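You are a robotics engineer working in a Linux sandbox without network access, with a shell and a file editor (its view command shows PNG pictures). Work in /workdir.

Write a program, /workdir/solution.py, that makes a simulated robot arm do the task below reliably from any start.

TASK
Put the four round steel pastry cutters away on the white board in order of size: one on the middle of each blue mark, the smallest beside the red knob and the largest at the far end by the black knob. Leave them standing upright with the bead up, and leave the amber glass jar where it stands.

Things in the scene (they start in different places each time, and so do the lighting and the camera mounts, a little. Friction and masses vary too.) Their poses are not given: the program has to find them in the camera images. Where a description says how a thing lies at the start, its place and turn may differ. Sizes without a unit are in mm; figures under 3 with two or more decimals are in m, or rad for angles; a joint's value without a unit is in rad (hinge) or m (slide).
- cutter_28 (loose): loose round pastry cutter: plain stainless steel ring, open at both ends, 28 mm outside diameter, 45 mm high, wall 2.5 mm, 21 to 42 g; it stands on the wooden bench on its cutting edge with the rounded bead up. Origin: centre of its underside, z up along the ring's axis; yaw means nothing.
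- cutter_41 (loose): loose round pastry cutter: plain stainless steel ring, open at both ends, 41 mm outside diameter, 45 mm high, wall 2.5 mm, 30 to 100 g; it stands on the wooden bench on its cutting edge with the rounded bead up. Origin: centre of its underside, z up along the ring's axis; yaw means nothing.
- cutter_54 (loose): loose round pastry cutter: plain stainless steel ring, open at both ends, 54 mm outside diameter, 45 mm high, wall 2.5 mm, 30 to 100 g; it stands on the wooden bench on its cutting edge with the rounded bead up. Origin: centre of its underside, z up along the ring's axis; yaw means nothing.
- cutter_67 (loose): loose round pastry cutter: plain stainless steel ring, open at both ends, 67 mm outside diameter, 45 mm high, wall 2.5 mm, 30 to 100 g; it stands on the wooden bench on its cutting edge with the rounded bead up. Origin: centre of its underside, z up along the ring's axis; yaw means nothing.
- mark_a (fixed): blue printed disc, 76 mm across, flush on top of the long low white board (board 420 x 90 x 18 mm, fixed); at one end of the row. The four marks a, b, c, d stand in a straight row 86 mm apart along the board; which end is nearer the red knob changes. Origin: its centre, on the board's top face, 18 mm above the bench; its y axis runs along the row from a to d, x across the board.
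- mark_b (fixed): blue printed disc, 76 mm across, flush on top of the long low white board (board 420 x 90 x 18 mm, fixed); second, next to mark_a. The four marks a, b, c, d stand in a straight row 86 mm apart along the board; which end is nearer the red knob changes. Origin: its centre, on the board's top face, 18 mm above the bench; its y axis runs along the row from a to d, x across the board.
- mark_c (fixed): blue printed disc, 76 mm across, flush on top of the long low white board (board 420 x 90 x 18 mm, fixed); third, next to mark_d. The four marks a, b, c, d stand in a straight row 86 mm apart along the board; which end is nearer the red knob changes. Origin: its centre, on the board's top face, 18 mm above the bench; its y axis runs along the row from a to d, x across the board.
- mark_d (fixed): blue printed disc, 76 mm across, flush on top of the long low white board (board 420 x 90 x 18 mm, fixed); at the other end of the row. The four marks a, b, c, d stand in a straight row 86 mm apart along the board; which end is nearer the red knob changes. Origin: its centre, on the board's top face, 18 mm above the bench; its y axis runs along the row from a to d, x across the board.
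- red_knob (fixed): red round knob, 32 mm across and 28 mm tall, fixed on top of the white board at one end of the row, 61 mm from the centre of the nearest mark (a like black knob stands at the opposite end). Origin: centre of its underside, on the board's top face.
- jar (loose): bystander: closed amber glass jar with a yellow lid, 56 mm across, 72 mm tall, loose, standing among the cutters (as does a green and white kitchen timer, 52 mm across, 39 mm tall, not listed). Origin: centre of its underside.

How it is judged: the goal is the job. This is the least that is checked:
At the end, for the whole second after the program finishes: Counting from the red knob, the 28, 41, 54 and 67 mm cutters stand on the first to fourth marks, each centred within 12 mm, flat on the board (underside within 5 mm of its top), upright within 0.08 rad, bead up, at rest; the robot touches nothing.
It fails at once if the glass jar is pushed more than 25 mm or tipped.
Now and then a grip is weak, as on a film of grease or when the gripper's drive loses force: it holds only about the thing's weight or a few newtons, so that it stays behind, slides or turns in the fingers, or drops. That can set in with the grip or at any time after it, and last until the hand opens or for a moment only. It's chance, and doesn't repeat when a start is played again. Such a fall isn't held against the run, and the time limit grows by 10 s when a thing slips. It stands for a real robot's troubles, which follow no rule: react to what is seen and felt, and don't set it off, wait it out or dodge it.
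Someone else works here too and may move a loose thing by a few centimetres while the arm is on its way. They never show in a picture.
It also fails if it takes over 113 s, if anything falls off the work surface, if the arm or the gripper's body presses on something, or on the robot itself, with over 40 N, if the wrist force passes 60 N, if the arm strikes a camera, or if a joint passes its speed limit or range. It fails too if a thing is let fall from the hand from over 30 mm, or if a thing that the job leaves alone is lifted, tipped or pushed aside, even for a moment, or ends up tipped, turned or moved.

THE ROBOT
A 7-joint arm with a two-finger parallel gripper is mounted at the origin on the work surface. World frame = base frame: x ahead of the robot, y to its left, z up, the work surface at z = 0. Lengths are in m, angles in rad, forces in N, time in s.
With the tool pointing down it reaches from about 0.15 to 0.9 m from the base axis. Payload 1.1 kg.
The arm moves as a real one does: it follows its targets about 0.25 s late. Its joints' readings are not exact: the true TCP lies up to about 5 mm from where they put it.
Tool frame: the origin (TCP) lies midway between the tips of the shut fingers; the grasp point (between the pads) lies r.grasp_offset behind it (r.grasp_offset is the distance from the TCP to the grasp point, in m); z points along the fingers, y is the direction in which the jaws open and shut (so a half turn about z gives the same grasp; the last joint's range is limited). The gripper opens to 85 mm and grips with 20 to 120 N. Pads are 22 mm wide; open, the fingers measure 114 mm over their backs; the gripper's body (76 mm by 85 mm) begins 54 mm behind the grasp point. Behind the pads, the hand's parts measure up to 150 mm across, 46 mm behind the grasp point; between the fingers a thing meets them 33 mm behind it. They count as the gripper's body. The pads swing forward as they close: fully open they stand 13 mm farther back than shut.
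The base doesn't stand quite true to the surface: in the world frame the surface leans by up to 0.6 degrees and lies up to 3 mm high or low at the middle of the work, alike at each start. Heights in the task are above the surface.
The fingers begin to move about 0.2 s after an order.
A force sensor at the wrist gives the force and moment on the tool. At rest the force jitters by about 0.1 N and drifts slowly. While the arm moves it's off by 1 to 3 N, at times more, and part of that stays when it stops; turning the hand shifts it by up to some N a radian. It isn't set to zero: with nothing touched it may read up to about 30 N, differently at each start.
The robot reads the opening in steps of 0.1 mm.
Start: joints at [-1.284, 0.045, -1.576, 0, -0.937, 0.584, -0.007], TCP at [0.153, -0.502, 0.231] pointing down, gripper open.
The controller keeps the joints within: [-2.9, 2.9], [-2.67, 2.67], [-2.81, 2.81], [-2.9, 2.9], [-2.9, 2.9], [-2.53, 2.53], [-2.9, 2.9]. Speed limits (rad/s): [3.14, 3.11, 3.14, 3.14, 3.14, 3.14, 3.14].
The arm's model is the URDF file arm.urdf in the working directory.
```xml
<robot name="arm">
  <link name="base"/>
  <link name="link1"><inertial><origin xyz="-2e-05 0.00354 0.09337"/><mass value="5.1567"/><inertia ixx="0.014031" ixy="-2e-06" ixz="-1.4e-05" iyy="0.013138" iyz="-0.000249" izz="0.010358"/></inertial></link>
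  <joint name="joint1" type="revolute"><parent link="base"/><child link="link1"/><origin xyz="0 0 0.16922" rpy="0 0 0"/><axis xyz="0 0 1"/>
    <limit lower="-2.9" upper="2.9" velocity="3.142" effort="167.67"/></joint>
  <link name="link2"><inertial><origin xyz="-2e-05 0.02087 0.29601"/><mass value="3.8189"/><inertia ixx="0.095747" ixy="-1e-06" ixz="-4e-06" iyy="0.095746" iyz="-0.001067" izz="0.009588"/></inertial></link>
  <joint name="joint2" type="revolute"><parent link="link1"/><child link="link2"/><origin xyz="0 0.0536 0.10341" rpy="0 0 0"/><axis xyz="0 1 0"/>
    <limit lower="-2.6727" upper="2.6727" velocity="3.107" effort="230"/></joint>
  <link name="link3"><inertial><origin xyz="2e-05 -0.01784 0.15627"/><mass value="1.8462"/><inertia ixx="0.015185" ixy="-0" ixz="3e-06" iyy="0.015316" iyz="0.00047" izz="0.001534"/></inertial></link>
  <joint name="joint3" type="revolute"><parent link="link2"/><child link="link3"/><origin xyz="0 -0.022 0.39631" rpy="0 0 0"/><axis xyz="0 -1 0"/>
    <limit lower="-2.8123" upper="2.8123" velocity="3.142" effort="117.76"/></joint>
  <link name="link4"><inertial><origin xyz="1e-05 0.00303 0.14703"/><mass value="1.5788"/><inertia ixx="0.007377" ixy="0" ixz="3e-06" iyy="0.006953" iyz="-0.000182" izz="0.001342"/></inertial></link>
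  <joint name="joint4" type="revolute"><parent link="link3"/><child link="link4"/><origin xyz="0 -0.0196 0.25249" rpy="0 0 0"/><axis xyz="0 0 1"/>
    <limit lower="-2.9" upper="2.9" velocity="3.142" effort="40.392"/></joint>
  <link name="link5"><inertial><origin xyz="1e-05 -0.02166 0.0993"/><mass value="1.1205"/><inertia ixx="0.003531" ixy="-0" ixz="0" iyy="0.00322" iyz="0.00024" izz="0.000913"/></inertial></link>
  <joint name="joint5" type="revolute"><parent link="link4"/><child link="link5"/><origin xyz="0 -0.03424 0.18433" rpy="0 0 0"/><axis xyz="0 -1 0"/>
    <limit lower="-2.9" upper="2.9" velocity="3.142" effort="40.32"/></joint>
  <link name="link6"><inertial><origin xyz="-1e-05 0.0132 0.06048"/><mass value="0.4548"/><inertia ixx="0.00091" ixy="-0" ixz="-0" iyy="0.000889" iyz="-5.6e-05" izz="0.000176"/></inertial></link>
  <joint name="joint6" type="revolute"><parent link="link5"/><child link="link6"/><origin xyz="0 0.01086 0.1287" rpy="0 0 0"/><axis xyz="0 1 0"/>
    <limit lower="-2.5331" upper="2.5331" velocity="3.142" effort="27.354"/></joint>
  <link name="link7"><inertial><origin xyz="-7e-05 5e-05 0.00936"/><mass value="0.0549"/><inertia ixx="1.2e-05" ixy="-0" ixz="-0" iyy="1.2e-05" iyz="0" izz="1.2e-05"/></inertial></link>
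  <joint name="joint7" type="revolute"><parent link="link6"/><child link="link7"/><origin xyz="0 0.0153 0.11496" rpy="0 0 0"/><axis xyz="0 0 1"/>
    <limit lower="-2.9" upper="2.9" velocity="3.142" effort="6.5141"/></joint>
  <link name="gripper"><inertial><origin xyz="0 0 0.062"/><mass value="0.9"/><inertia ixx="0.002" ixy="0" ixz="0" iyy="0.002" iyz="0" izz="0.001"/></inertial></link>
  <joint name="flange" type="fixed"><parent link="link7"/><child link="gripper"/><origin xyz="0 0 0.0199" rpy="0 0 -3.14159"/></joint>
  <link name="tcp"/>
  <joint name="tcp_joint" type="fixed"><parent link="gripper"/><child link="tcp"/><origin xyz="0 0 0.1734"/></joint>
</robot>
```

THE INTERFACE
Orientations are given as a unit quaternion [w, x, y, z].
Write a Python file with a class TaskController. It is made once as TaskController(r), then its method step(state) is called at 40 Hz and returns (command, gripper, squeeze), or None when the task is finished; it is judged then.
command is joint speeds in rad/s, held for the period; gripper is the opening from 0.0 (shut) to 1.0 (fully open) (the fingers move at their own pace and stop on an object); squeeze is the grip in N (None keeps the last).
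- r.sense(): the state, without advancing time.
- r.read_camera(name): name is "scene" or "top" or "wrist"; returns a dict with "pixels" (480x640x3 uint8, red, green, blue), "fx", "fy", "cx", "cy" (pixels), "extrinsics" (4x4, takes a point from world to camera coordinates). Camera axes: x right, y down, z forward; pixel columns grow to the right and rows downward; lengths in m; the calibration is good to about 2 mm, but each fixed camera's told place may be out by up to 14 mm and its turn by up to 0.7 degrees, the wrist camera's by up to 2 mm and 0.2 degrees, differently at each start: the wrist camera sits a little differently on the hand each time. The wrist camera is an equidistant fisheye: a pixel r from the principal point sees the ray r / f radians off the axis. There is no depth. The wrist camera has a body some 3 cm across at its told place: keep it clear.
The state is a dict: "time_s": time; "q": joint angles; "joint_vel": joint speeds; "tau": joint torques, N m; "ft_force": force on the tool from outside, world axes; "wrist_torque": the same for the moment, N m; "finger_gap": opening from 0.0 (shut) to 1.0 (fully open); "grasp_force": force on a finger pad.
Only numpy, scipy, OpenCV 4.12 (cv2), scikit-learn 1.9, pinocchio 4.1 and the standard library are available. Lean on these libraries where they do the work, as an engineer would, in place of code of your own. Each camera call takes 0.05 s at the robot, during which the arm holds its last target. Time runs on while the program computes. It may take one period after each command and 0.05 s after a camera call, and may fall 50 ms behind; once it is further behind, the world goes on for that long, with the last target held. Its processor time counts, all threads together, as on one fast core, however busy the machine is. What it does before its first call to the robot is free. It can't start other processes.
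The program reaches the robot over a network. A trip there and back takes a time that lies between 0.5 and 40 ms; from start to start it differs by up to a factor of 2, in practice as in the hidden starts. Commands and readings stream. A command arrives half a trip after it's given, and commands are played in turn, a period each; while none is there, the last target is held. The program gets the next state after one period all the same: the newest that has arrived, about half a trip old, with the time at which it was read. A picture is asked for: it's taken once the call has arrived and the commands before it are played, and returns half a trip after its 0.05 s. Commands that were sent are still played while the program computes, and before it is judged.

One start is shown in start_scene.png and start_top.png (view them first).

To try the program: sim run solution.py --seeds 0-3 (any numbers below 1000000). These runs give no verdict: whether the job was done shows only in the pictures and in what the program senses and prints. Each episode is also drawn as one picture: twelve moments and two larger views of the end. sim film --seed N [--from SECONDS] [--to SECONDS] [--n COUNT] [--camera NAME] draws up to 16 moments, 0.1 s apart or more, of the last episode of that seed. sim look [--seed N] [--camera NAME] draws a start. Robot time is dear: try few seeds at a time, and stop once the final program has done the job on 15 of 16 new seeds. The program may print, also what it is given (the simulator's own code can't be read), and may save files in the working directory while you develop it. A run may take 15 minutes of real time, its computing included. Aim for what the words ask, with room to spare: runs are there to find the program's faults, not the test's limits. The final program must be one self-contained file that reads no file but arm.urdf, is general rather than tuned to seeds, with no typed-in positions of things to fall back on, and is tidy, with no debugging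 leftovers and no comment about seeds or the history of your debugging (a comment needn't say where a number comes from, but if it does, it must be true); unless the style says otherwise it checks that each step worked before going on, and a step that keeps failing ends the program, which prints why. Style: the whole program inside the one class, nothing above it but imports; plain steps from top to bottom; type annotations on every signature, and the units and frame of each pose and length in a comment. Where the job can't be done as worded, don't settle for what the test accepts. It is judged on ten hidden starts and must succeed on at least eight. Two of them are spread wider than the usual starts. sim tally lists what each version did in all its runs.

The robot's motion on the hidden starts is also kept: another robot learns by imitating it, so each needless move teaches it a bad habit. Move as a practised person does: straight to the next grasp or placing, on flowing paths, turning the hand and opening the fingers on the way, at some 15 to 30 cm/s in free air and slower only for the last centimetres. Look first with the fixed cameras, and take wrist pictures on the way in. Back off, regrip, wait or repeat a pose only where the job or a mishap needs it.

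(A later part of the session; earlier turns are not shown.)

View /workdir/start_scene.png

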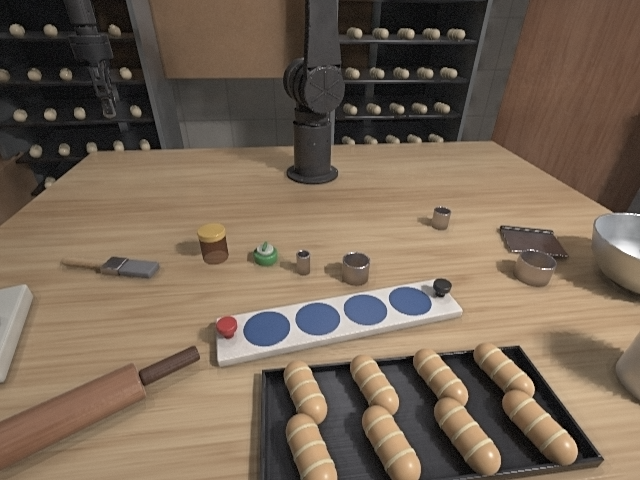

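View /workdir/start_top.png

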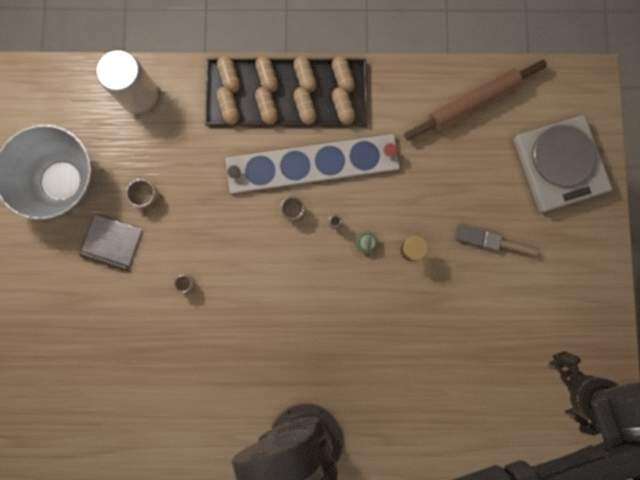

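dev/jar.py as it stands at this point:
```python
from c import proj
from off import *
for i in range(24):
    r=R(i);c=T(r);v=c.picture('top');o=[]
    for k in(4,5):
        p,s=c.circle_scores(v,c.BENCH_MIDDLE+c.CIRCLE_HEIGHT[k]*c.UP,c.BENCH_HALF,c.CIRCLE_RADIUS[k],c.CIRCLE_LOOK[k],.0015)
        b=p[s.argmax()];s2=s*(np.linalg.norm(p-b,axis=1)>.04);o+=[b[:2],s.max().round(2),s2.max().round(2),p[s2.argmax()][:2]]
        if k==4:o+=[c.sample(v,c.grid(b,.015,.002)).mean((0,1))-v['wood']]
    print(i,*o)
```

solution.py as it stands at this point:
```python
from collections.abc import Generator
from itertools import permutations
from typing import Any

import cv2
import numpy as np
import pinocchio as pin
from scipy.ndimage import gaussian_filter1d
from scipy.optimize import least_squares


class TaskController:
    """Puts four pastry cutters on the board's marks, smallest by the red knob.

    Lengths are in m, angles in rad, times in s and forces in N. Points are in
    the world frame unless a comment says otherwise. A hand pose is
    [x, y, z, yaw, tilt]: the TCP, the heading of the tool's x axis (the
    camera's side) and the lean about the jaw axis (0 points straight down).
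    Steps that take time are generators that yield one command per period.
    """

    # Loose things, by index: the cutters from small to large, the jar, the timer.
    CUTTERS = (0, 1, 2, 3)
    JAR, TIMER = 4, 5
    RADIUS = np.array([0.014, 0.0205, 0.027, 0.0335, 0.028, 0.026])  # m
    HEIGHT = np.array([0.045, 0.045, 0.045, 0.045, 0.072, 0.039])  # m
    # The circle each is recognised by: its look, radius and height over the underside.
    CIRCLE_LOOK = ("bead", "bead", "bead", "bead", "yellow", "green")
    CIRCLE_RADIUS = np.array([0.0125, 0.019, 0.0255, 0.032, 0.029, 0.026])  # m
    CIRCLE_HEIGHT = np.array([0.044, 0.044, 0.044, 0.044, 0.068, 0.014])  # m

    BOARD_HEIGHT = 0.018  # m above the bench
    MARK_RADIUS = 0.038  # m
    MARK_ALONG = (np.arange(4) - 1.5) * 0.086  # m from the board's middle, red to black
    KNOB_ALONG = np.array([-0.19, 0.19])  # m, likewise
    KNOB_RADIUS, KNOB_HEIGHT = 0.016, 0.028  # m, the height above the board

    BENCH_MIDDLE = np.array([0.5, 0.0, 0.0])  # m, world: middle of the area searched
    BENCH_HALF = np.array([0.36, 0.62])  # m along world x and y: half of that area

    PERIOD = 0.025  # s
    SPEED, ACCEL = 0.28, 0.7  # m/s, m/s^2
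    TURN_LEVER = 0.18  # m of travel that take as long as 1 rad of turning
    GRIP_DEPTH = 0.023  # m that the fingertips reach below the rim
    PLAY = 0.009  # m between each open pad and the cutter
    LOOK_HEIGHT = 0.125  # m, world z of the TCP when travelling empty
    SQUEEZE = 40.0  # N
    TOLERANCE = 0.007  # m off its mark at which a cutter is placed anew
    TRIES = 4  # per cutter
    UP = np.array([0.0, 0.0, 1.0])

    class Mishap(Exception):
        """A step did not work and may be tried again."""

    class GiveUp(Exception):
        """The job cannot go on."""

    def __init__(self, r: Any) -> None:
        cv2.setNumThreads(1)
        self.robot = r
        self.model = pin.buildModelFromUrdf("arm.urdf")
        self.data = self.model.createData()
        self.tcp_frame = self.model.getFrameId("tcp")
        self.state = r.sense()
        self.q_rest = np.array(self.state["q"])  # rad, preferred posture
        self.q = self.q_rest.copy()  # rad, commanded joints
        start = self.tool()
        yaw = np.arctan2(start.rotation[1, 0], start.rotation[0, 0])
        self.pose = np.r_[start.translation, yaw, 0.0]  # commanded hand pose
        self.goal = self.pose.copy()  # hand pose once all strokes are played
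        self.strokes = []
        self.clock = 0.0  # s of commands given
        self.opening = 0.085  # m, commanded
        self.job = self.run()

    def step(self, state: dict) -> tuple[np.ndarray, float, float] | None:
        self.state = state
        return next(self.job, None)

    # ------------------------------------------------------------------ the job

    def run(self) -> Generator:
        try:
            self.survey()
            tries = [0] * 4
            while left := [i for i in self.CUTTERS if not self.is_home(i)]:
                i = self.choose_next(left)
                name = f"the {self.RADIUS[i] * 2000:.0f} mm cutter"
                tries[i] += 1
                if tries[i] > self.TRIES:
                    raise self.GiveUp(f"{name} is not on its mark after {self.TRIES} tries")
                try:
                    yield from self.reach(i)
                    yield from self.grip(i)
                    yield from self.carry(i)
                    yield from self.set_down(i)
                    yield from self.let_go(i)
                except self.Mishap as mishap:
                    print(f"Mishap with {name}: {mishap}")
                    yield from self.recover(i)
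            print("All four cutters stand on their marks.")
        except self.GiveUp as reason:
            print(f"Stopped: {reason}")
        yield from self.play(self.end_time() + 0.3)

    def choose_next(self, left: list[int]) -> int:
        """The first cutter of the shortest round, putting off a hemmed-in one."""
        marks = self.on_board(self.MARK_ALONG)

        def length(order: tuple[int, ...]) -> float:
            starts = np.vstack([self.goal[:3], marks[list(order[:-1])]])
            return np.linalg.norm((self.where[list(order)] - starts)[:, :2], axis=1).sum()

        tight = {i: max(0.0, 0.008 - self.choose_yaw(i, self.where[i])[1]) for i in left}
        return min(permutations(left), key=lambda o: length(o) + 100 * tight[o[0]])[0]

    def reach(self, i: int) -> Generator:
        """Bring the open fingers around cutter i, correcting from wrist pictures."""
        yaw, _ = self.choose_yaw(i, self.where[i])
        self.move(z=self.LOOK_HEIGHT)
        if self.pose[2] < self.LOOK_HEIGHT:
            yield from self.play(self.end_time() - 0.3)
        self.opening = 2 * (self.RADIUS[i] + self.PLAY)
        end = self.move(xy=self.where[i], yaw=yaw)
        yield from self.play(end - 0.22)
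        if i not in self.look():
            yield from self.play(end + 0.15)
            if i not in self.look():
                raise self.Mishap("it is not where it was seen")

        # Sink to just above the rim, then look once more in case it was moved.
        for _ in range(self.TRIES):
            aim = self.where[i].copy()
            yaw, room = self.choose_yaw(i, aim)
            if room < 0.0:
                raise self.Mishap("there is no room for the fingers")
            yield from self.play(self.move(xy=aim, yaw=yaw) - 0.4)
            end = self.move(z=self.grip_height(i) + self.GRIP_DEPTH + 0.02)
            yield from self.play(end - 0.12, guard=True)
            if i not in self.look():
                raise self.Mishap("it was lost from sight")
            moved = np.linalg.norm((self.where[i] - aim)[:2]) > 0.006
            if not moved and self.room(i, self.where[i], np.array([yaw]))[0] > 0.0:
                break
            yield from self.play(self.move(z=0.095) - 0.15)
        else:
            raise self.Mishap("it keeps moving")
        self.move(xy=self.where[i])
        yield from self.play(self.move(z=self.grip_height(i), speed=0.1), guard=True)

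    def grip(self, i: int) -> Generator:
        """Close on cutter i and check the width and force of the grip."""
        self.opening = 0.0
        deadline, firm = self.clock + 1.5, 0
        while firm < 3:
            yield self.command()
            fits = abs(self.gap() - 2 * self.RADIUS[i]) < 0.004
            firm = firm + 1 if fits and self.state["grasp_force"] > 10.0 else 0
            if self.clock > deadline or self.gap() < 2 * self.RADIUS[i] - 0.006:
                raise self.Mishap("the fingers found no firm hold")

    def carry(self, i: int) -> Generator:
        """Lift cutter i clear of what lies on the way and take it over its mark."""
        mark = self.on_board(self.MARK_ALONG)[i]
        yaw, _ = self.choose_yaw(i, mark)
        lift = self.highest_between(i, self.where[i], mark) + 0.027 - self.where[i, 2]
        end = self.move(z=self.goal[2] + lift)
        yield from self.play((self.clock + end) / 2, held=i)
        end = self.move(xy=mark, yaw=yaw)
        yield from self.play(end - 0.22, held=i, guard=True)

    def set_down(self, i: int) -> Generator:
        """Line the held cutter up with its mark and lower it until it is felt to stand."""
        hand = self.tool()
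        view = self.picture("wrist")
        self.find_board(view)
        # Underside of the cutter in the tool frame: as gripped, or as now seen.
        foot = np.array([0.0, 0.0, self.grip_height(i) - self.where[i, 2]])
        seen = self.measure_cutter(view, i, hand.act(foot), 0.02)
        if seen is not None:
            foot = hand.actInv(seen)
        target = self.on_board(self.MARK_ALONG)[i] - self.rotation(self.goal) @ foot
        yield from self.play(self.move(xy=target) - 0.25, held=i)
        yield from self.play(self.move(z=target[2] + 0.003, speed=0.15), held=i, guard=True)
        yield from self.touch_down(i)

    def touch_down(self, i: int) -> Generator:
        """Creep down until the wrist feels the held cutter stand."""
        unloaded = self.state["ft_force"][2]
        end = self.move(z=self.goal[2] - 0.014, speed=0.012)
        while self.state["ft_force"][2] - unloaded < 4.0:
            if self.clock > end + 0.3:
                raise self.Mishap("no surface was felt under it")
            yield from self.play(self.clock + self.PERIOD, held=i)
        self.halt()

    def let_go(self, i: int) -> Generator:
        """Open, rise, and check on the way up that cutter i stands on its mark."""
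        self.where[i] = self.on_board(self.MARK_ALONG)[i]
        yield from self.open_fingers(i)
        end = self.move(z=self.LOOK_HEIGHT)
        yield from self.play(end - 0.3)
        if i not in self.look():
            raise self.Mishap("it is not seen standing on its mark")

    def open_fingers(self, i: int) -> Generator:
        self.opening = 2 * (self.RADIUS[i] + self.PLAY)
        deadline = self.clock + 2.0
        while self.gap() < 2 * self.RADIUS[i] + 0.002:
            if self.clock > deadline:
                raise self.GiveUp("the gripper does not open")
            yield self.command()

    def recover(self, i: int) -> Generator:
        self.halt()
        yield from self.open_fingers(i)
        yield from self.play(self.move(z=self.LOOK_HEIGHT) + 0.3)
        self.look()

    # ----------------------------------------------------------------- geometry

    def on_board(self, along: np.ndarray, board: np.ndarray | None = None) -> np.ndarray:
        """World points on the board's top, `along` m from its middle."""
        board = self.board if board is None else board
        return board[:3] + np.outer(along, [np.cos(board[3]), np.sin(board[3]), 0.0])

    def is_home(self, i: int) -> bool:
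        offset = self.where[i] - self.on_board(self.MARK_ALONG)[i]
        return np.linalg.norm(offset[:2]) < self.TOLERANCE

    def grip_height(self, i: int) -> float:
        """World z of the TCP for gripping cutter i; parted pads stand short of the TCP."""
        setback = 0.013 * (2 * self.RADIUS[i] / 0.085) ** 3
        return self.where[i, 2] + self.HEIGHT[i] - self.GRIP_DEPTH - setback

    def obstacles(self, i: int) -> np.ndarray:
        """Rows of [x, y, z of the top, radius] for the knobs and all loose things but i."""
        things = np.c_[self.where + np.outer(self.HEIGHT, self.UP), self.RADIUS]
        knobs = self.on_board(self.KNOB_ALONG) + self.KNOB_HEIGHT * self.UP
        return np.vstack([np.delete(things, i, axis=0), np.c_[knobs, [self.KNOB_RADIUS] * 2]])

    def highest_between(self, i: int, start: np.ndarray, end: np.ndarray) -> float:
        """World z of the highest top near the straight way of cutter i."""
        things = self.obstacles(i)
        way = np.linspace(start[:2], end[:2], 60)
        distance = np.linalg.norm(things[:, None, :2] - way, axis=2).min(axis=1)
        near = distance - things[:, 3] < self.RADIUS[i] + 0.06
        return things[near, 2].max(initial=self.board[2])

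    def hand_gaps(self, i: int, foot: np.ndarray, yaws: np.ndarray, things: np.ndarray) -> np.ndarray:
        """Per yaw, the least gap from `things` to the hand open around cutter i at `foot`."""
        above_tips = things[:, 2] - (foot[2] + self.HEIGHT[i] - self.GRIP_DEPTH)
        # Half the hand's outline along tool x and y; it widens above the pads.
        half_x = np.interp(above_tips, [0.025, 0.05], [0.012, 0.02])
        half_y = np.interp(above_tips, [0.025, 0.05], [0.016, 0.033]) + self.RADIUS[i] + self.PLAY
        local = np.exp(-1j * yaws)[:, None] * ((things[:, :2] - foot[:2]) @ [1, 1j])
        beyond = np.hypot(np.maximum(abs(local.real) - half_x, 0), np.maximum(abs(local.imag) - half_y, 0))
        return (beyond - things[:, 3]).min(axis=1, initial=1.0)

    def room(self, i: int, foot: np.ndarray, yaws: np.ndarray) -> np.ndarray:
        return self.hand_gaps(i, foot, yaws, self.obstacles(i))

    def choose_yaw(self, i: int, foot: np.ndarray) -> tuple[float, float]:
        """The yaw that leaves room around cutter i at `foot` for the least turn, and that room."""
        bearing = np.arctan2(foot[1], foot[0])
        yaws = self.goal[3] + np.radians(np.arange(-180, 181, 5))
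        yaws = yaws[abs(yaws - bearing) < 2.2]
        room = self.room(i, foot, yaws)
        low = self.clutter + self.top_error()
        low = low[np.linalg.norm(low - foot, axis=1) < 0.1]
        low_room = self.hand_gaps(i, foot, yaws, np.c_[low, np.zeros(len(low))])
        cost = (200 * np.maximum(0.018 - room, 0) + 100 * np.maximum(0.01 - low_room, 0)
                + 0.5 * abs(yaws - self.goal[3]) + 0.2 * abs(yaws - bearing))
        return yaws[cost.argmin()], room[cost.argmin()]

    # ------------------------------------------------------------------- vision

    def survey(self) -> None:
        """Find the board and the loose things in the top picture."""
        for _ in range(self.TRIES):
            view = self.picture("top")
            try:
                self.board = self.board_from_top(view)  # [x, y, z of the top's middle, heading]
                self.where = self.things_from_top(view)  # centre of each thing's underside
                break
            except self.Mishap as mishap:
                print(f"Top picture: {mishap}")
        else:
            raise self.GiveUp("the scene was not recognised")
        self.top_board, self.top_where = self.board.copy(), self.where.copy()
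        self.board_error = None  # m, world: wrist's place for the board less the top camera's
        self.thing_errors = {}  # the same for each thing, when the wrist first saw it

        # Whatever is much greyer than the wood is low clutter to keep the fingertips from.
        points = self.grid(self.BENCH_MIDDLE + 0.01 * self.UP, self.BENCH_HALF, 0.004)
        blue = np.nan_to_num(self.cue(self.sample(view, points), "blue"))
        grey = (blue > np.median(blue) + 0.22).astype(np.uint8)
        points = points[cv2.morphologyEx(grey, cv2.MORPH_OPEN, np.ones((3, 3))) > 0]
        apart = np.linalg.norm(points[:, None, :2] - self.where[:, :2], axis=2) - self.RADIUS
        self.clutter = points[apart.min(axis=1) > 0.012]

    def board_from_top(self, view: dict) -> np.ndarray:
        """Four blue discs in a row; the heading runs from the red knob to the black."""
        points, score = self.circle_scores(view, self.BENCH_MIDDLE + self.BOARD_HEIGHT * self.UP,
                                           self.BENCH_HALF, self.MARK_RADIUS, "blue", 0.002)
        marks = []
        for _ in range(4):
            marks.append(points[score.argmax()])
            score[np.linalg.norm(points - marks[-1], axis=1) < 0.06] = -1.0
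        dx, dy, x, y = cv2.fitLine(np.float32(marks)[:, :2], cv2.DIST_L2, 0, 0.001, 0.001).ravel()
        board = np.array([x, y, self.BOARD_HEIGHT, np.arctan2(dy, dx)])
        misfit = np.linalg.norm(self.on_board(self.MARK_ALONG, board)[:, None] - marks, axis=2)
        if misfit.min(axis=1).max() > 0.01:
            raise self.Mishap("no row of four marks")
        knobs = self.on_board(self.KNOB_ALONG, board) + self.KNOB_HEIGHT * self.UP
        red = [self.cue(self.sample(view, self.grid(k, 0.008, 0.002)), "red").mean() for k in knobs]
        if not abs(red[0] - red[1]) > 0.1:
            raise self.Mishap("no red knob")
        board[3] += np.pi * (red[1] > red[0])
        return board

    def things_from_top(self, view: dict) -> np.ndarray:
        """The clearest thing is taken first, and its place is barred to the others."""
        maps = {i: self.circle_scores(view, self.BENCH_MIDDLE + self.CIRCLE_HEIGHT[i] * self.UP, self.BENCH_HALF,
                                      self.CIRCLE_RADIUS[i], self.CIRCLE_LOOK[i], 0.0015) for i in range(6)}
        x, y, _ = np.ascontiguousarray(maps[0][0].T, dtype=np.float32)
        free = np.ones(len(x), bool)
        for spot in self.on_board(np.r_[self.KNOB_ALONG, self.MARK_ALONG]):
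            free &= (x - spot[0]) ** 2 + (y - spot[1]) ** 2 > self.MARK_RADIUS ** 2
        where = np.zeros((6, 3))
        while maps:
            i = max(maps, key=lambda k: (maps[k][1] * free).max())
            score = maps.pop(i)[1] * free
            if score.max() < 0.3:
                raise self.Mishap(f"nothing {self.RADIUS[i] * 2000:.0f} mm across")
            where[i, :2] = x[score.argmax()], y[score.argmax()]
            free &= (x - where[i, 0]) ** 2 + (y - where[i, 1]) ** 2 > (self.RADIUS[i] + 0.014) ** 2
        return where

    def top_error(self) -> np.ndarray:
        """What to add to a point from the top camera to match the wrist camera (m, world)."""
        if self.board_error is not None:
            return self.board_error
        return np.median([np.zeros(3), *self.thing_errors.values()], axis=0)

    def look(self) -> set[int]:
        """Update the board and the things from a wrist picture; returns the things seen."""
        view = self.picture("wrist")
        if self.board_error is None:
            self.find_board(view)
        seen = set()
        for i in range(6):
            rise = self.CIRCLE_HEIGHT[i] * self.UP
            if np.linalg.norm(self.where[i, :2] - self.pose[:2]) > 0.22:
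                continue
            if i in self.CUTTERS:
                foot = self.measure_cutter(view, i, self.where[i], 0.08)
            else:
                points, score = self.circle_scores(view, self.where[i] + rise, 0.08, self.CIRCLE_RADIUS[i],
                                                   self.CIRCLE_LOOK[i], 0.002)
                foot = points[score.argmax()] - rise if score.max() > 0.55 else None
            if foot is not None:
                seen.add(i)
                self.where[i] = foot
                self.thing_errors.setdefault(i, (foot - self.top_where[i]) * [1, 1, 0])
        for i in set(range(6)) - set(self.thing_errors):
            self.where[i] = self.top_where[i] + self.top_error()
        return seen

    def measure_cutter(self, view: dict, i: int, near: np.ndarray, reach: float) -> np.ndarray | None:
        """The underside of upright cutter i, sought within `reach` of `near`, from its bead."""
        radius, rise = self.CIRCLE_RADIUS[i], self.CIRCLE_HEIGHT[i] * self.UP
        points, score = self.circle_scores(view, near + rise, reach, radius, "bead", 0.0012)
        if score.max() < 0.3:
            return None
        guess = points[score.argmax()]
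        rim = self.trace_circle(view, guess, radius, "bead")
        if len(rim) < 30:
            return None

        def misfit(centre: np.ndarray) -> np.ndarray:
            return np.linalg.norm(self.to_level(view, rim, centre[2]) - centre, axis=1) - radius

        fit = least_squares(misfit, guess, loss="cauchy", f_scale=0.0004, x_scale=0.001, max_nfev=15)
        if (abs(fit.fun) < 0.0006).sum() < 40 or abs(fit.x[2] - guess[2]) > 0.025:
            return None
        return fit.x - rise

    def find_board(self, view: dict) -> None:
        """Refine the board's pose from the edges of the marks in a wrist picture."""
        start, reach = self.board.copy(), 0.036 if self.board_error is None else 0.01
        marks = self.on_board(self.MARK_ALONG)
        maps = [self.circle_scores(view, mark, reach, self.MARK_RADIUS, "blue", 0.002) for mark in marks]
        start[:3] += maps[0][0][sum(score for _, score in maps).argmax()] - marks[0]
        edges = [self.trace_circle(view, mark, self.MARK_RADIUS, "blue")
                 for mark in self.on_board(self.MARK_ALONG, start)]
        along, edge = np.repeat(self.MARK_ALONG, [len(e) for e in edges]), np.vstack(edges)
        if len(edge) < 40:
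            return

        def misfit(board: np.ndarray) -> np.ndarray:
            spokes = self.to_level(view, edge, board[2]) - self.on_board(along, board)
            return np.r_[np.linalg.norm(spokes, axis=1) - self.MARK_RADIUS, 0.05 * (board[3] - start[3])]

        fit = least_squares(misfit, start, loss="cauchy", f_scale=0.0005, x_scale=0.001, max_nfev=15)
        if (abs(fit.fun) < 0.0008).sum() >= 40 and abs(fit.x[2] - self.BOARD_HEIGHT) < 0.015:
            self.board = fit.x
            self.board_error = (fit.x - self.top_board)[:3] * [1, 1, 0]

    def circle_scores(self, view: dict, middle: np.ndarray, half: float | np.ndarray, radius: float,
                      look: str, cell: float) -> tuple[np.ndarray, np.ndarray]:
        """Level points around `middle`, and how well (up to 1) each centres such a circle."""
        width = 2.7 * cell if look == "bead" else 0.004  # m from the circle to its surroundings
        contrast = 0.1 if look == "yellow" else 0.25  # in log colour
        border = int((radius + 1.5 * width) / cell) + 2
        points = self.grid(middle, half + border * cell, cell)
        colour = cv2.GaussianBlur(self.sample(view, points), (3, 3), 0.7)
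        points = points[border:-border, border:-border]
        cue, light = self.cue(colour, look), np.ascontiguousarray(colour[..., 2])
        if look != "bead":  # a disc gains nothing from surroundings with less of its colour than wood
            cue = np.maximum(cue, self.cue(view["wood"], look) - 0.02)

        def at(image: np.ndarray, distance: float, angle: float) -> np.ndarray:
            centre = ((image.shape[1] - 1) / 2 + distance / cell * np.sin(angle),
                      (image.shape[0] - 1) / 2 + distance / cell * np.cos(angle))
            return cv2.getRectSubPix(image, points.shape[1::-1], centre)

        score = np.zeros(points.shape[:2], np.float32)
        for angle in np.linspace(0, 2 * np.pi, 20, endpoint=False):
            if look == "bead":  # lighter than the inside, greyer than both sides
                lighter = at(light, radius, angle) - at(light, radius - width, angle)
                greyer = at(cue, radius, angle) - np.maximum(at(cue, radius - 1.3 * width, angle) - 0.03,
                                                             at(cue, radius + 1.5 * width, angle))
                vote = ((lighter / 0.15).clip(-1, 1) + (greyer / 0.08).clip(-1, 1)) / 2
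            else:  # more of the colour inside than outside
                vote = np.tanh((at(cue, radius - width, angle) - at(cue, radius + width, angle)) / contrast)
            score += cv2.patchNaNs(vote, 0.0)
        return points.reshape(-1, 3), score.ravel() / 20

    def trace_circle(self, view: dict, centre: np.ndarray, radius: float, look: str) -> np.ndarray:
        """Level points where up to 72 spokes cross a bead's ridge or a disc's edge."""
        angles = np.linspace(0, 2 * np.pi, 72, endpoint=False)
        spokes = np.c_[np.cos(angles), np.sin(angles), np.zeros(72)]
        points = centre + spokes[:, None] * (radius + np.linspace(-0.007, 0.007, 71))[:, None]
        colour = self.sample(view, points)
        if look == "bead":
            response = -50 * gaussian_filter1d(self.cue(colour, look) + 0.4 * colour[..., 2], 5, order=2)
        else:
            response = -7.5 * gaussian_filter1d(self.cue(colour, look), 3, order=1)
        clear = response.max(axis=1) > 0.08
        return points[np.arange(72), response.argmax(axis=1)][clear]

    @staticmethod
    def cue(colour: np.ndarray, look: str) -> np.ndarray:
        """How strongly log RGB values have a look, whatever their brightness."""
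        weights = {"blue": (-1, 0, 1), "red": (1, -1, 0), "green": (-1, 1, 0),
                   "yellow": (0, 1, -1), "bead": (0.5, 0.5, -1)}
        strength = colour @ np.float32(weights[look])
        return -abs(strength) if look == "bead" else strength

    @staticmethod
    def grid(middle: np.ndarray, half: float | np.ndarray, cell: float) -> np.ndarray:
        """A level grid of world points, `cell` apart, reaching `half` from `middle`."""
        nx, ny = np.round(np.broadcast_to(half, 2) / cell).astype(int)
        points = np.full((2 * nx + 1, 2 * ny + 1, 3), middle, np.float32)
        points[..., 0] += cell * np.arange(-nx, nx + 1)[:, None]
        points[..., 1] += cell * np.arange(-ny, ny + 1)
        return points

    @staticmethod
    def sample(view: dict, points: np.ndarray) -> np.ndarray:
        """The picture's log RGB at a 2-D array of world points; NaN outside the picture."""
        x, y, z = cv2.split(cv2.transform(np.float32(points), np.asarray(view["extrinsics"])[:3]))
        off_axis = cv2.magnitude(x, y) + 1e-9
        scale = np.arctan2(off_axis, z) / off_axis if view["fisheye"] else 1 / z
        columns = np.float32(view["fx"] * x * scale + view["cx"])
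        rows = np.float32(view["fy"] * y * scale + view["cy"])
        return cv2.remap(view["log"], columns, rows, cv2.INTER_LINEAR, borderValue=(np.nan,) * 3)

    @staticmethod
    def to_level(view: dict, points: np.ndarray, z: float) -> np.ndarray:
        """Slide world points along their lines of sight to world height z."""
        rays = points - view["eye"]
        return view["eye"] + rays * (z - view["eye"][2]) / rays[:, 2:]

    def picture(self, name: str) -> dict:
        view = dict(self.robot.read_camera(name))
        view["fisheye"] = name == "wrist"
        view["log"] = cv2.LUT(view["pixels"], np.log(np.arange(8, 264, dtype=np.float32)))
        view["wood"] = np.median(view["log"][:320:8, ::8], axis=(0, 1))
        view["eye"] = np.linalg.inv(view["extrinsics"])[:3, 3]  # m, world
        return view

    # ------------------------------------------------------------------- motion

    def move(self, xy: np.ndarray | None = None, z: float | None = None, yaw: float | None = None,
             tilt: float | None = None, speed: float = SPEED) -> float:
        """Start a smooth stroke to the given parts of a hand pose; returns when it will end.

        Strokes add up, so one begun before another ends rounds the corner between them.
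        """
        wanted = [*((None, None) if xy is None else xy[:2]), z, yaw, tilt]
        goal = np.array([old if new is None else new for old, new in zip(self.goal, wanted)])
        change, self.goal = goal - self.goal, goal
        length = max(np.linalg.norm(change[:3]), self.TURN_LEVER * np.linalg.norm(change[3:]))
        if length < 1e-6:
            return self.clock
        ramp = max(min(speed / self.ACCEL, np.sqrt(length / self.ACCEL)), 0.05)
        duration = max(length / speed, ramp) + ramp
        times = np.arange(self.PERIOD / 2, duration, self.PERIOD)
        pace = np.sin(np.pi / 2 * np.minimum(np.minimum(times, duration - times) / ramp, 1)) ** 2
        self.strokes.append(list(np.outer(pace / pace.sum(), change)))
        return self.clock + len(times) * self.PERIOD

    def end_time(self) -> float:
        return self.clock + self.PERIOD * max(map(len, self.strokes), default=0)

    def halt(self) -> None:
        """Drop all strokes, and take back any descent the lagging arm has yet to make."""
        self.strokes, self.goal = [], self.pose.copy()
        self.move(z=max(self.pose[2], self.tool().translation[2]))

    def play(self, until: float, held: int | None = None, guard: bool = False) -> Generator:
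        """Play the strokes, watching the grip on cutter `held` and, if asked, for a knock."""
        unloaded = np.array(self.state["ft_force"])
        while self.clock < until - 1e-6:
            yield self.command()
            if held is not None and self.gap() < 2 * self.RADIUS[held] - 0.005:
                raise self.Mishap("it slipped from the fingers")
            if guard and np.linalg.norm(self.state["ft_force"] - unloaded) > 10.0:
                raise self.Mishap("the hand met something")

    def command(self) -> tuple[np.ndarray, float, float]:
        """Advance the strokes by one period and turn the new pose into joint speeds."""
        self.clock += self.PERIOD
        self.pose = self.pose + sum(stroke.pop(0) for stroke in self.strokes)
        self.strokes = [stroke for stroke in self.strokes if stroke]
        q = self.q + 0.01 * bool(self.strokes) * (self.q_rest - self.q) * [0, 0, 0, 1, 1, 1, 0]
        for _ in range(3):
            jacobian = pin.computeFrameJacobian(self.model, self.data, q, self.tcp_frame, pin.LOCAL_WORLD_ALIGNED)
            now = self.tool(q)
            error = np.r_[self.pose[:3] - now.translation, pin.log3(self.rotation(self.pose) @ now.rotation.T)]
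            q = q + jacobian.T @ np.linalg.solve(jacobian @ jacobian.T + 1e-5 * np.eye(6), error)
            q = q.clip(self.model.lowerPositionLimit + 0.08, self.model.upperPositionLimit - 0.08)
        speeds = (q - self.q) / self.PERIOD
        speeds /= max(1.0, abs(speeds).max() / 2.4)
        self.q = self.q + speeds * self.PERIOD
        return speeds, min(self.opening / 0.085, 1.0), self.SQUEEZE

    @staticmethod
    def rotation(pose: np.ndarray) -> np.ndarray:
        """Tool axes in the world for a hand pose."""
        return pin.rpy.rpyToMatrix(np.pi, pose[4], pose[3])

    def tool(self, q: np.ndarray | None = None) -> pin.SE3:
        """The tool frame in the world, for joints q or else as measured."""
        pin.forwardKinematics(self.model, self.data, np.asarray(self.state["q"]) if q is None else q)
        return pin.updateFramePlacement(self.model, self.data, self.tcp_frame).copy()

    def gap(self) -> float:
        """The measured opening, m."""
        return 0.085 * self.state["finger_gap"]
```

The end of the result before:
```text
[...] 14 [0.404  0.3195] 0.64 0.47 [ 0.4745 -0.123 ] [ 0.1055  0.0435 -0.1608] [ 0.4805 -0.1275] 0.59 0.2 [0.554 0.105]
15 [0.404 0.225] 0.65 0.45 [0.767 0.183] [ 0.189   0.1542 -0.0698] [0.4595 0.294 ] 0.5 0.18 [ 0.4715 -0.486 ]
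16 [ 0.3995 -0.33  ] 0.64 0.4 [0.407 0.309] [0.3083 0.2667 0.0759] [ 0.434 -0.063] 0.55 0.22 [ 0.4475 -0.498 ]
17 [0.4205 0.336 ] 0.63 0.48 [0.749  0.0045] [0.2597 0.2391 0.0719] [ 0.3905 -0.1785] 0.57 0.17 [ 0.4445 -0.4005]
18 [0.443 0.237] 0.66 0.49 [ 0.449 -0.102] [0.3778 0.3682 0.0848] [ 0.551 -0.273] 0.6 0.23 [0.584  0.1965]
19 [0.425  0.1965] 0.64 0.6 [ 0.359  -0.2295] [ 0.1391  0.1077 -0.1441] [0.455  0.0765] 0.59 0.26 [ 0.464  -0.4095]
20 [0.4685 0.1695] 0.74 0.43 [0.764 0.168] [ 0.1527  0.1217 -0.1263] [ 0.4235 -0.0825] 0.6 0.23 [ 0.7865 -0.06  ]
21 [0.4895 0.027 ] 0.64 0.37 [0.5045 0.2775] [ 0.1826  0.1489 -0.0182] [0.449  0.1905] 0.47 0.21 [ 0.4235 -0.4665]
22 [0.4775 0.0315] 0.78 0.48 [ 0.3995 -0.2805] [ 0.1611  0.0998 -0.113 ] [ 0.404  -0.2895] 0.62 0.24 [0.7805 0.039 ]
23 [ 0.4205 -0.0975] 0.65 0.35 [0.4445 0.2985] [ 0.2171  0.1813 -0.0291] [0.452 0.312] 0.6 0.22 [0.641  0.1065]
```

```bash
cd /workdir; sed -i 's/"yellow": (0, 1, -1)/"yellow": (0.2, 1, -1)/; s/at(cue, radius - width, angle) - at(cue, radius + width, angle)) \/ contrast/at(cue, radius - 1.5 * width, angle) - at(cue, radius + width, angle)) \/ contrast/' solution.py; cd dev; python jar.py | cut -c1-50
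```

```text
0 [ 0.488  -0.2685] 0.87 0.37 [0.8135 0.0885] [ 0.
1 [0.4115 0.2085] 0.88 0.3 [0.7955 0.108 ] [0.2811
2 [0.413 0.336] 0.48 0.31 [0.821  0.0945] [0.194  
3 [ 0.398  -0.1605] 0.84 0.4 [ 0.557 -0.024] [ 0.0
4 [0.4655 0.057 ] 0.86 0.32 [ 0.797  -0.0015] [ 0.
5 [ 0.4895 -0.2355] 0.88 0.34 [ 0.8045 -0.0045] [ 
6 [ 0.497  -0.1845] 0.79 0.29 [0.8405 0.1875] [0.2
7 [0.455  0.1425] 0.79 0.34 [ 0.8105 -0.093 ] [ 0.
8 [ 0.377  -0.1245] 0.9 0.36 [0.845 0.177] [ 0.223
9 [0.479  0.2475] 0.85 0.37 [0.821 0.189] [0.2645 
10 [0.422  0.1515] 0.86 0.36 [ 0.8    -0.0885] [0.
11 [0.4475 0.1935] 0.83 0.25 [0.8255 0.1905] [ 0.1
12 [ 0.4145 -0.2085] 0.89 0.36 [0.8105 0.0075] [0.
13 [0.4325 0.093 ] 0.76 0.32 [0.827  0.1965] [ 0.1
14 [0.404  0.3285] 0.85 0.35 [0.845 0.111] [ 0.122
15 [0.404  0.2325] 0.85 0.36 [0.812 0.003] [ 0.191
16 [ 0.401  -0.3345] 0.76 0.39 [0.7985 0.0795] [0.
17 [0.422  0.3405] 0.8 0.36 [0.791  0.1935] [0.267
18 [0.449 0.243] 0.89 0.42 [0.8435 0.1905] [0.3817
19 [0.4265 0.207 ] 0.81 0.4 [ 0.8525 -0.0735] [ 0.
20 [0.4715 0.174 ] 0.86 0.36 [0.842 0.087] [ 0.154
21 [0.494  0.0285] 0.81 0.3 [ 0.7985 -0.075 ] [ 0.
22 [0.4805 0.033 ] 0.86 0.33 [0.806  0.0855] [ 0.1
23 [ 0.425 -0.099] 0.84 0.33 [ 0.815  -0.0165] [ 0
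```

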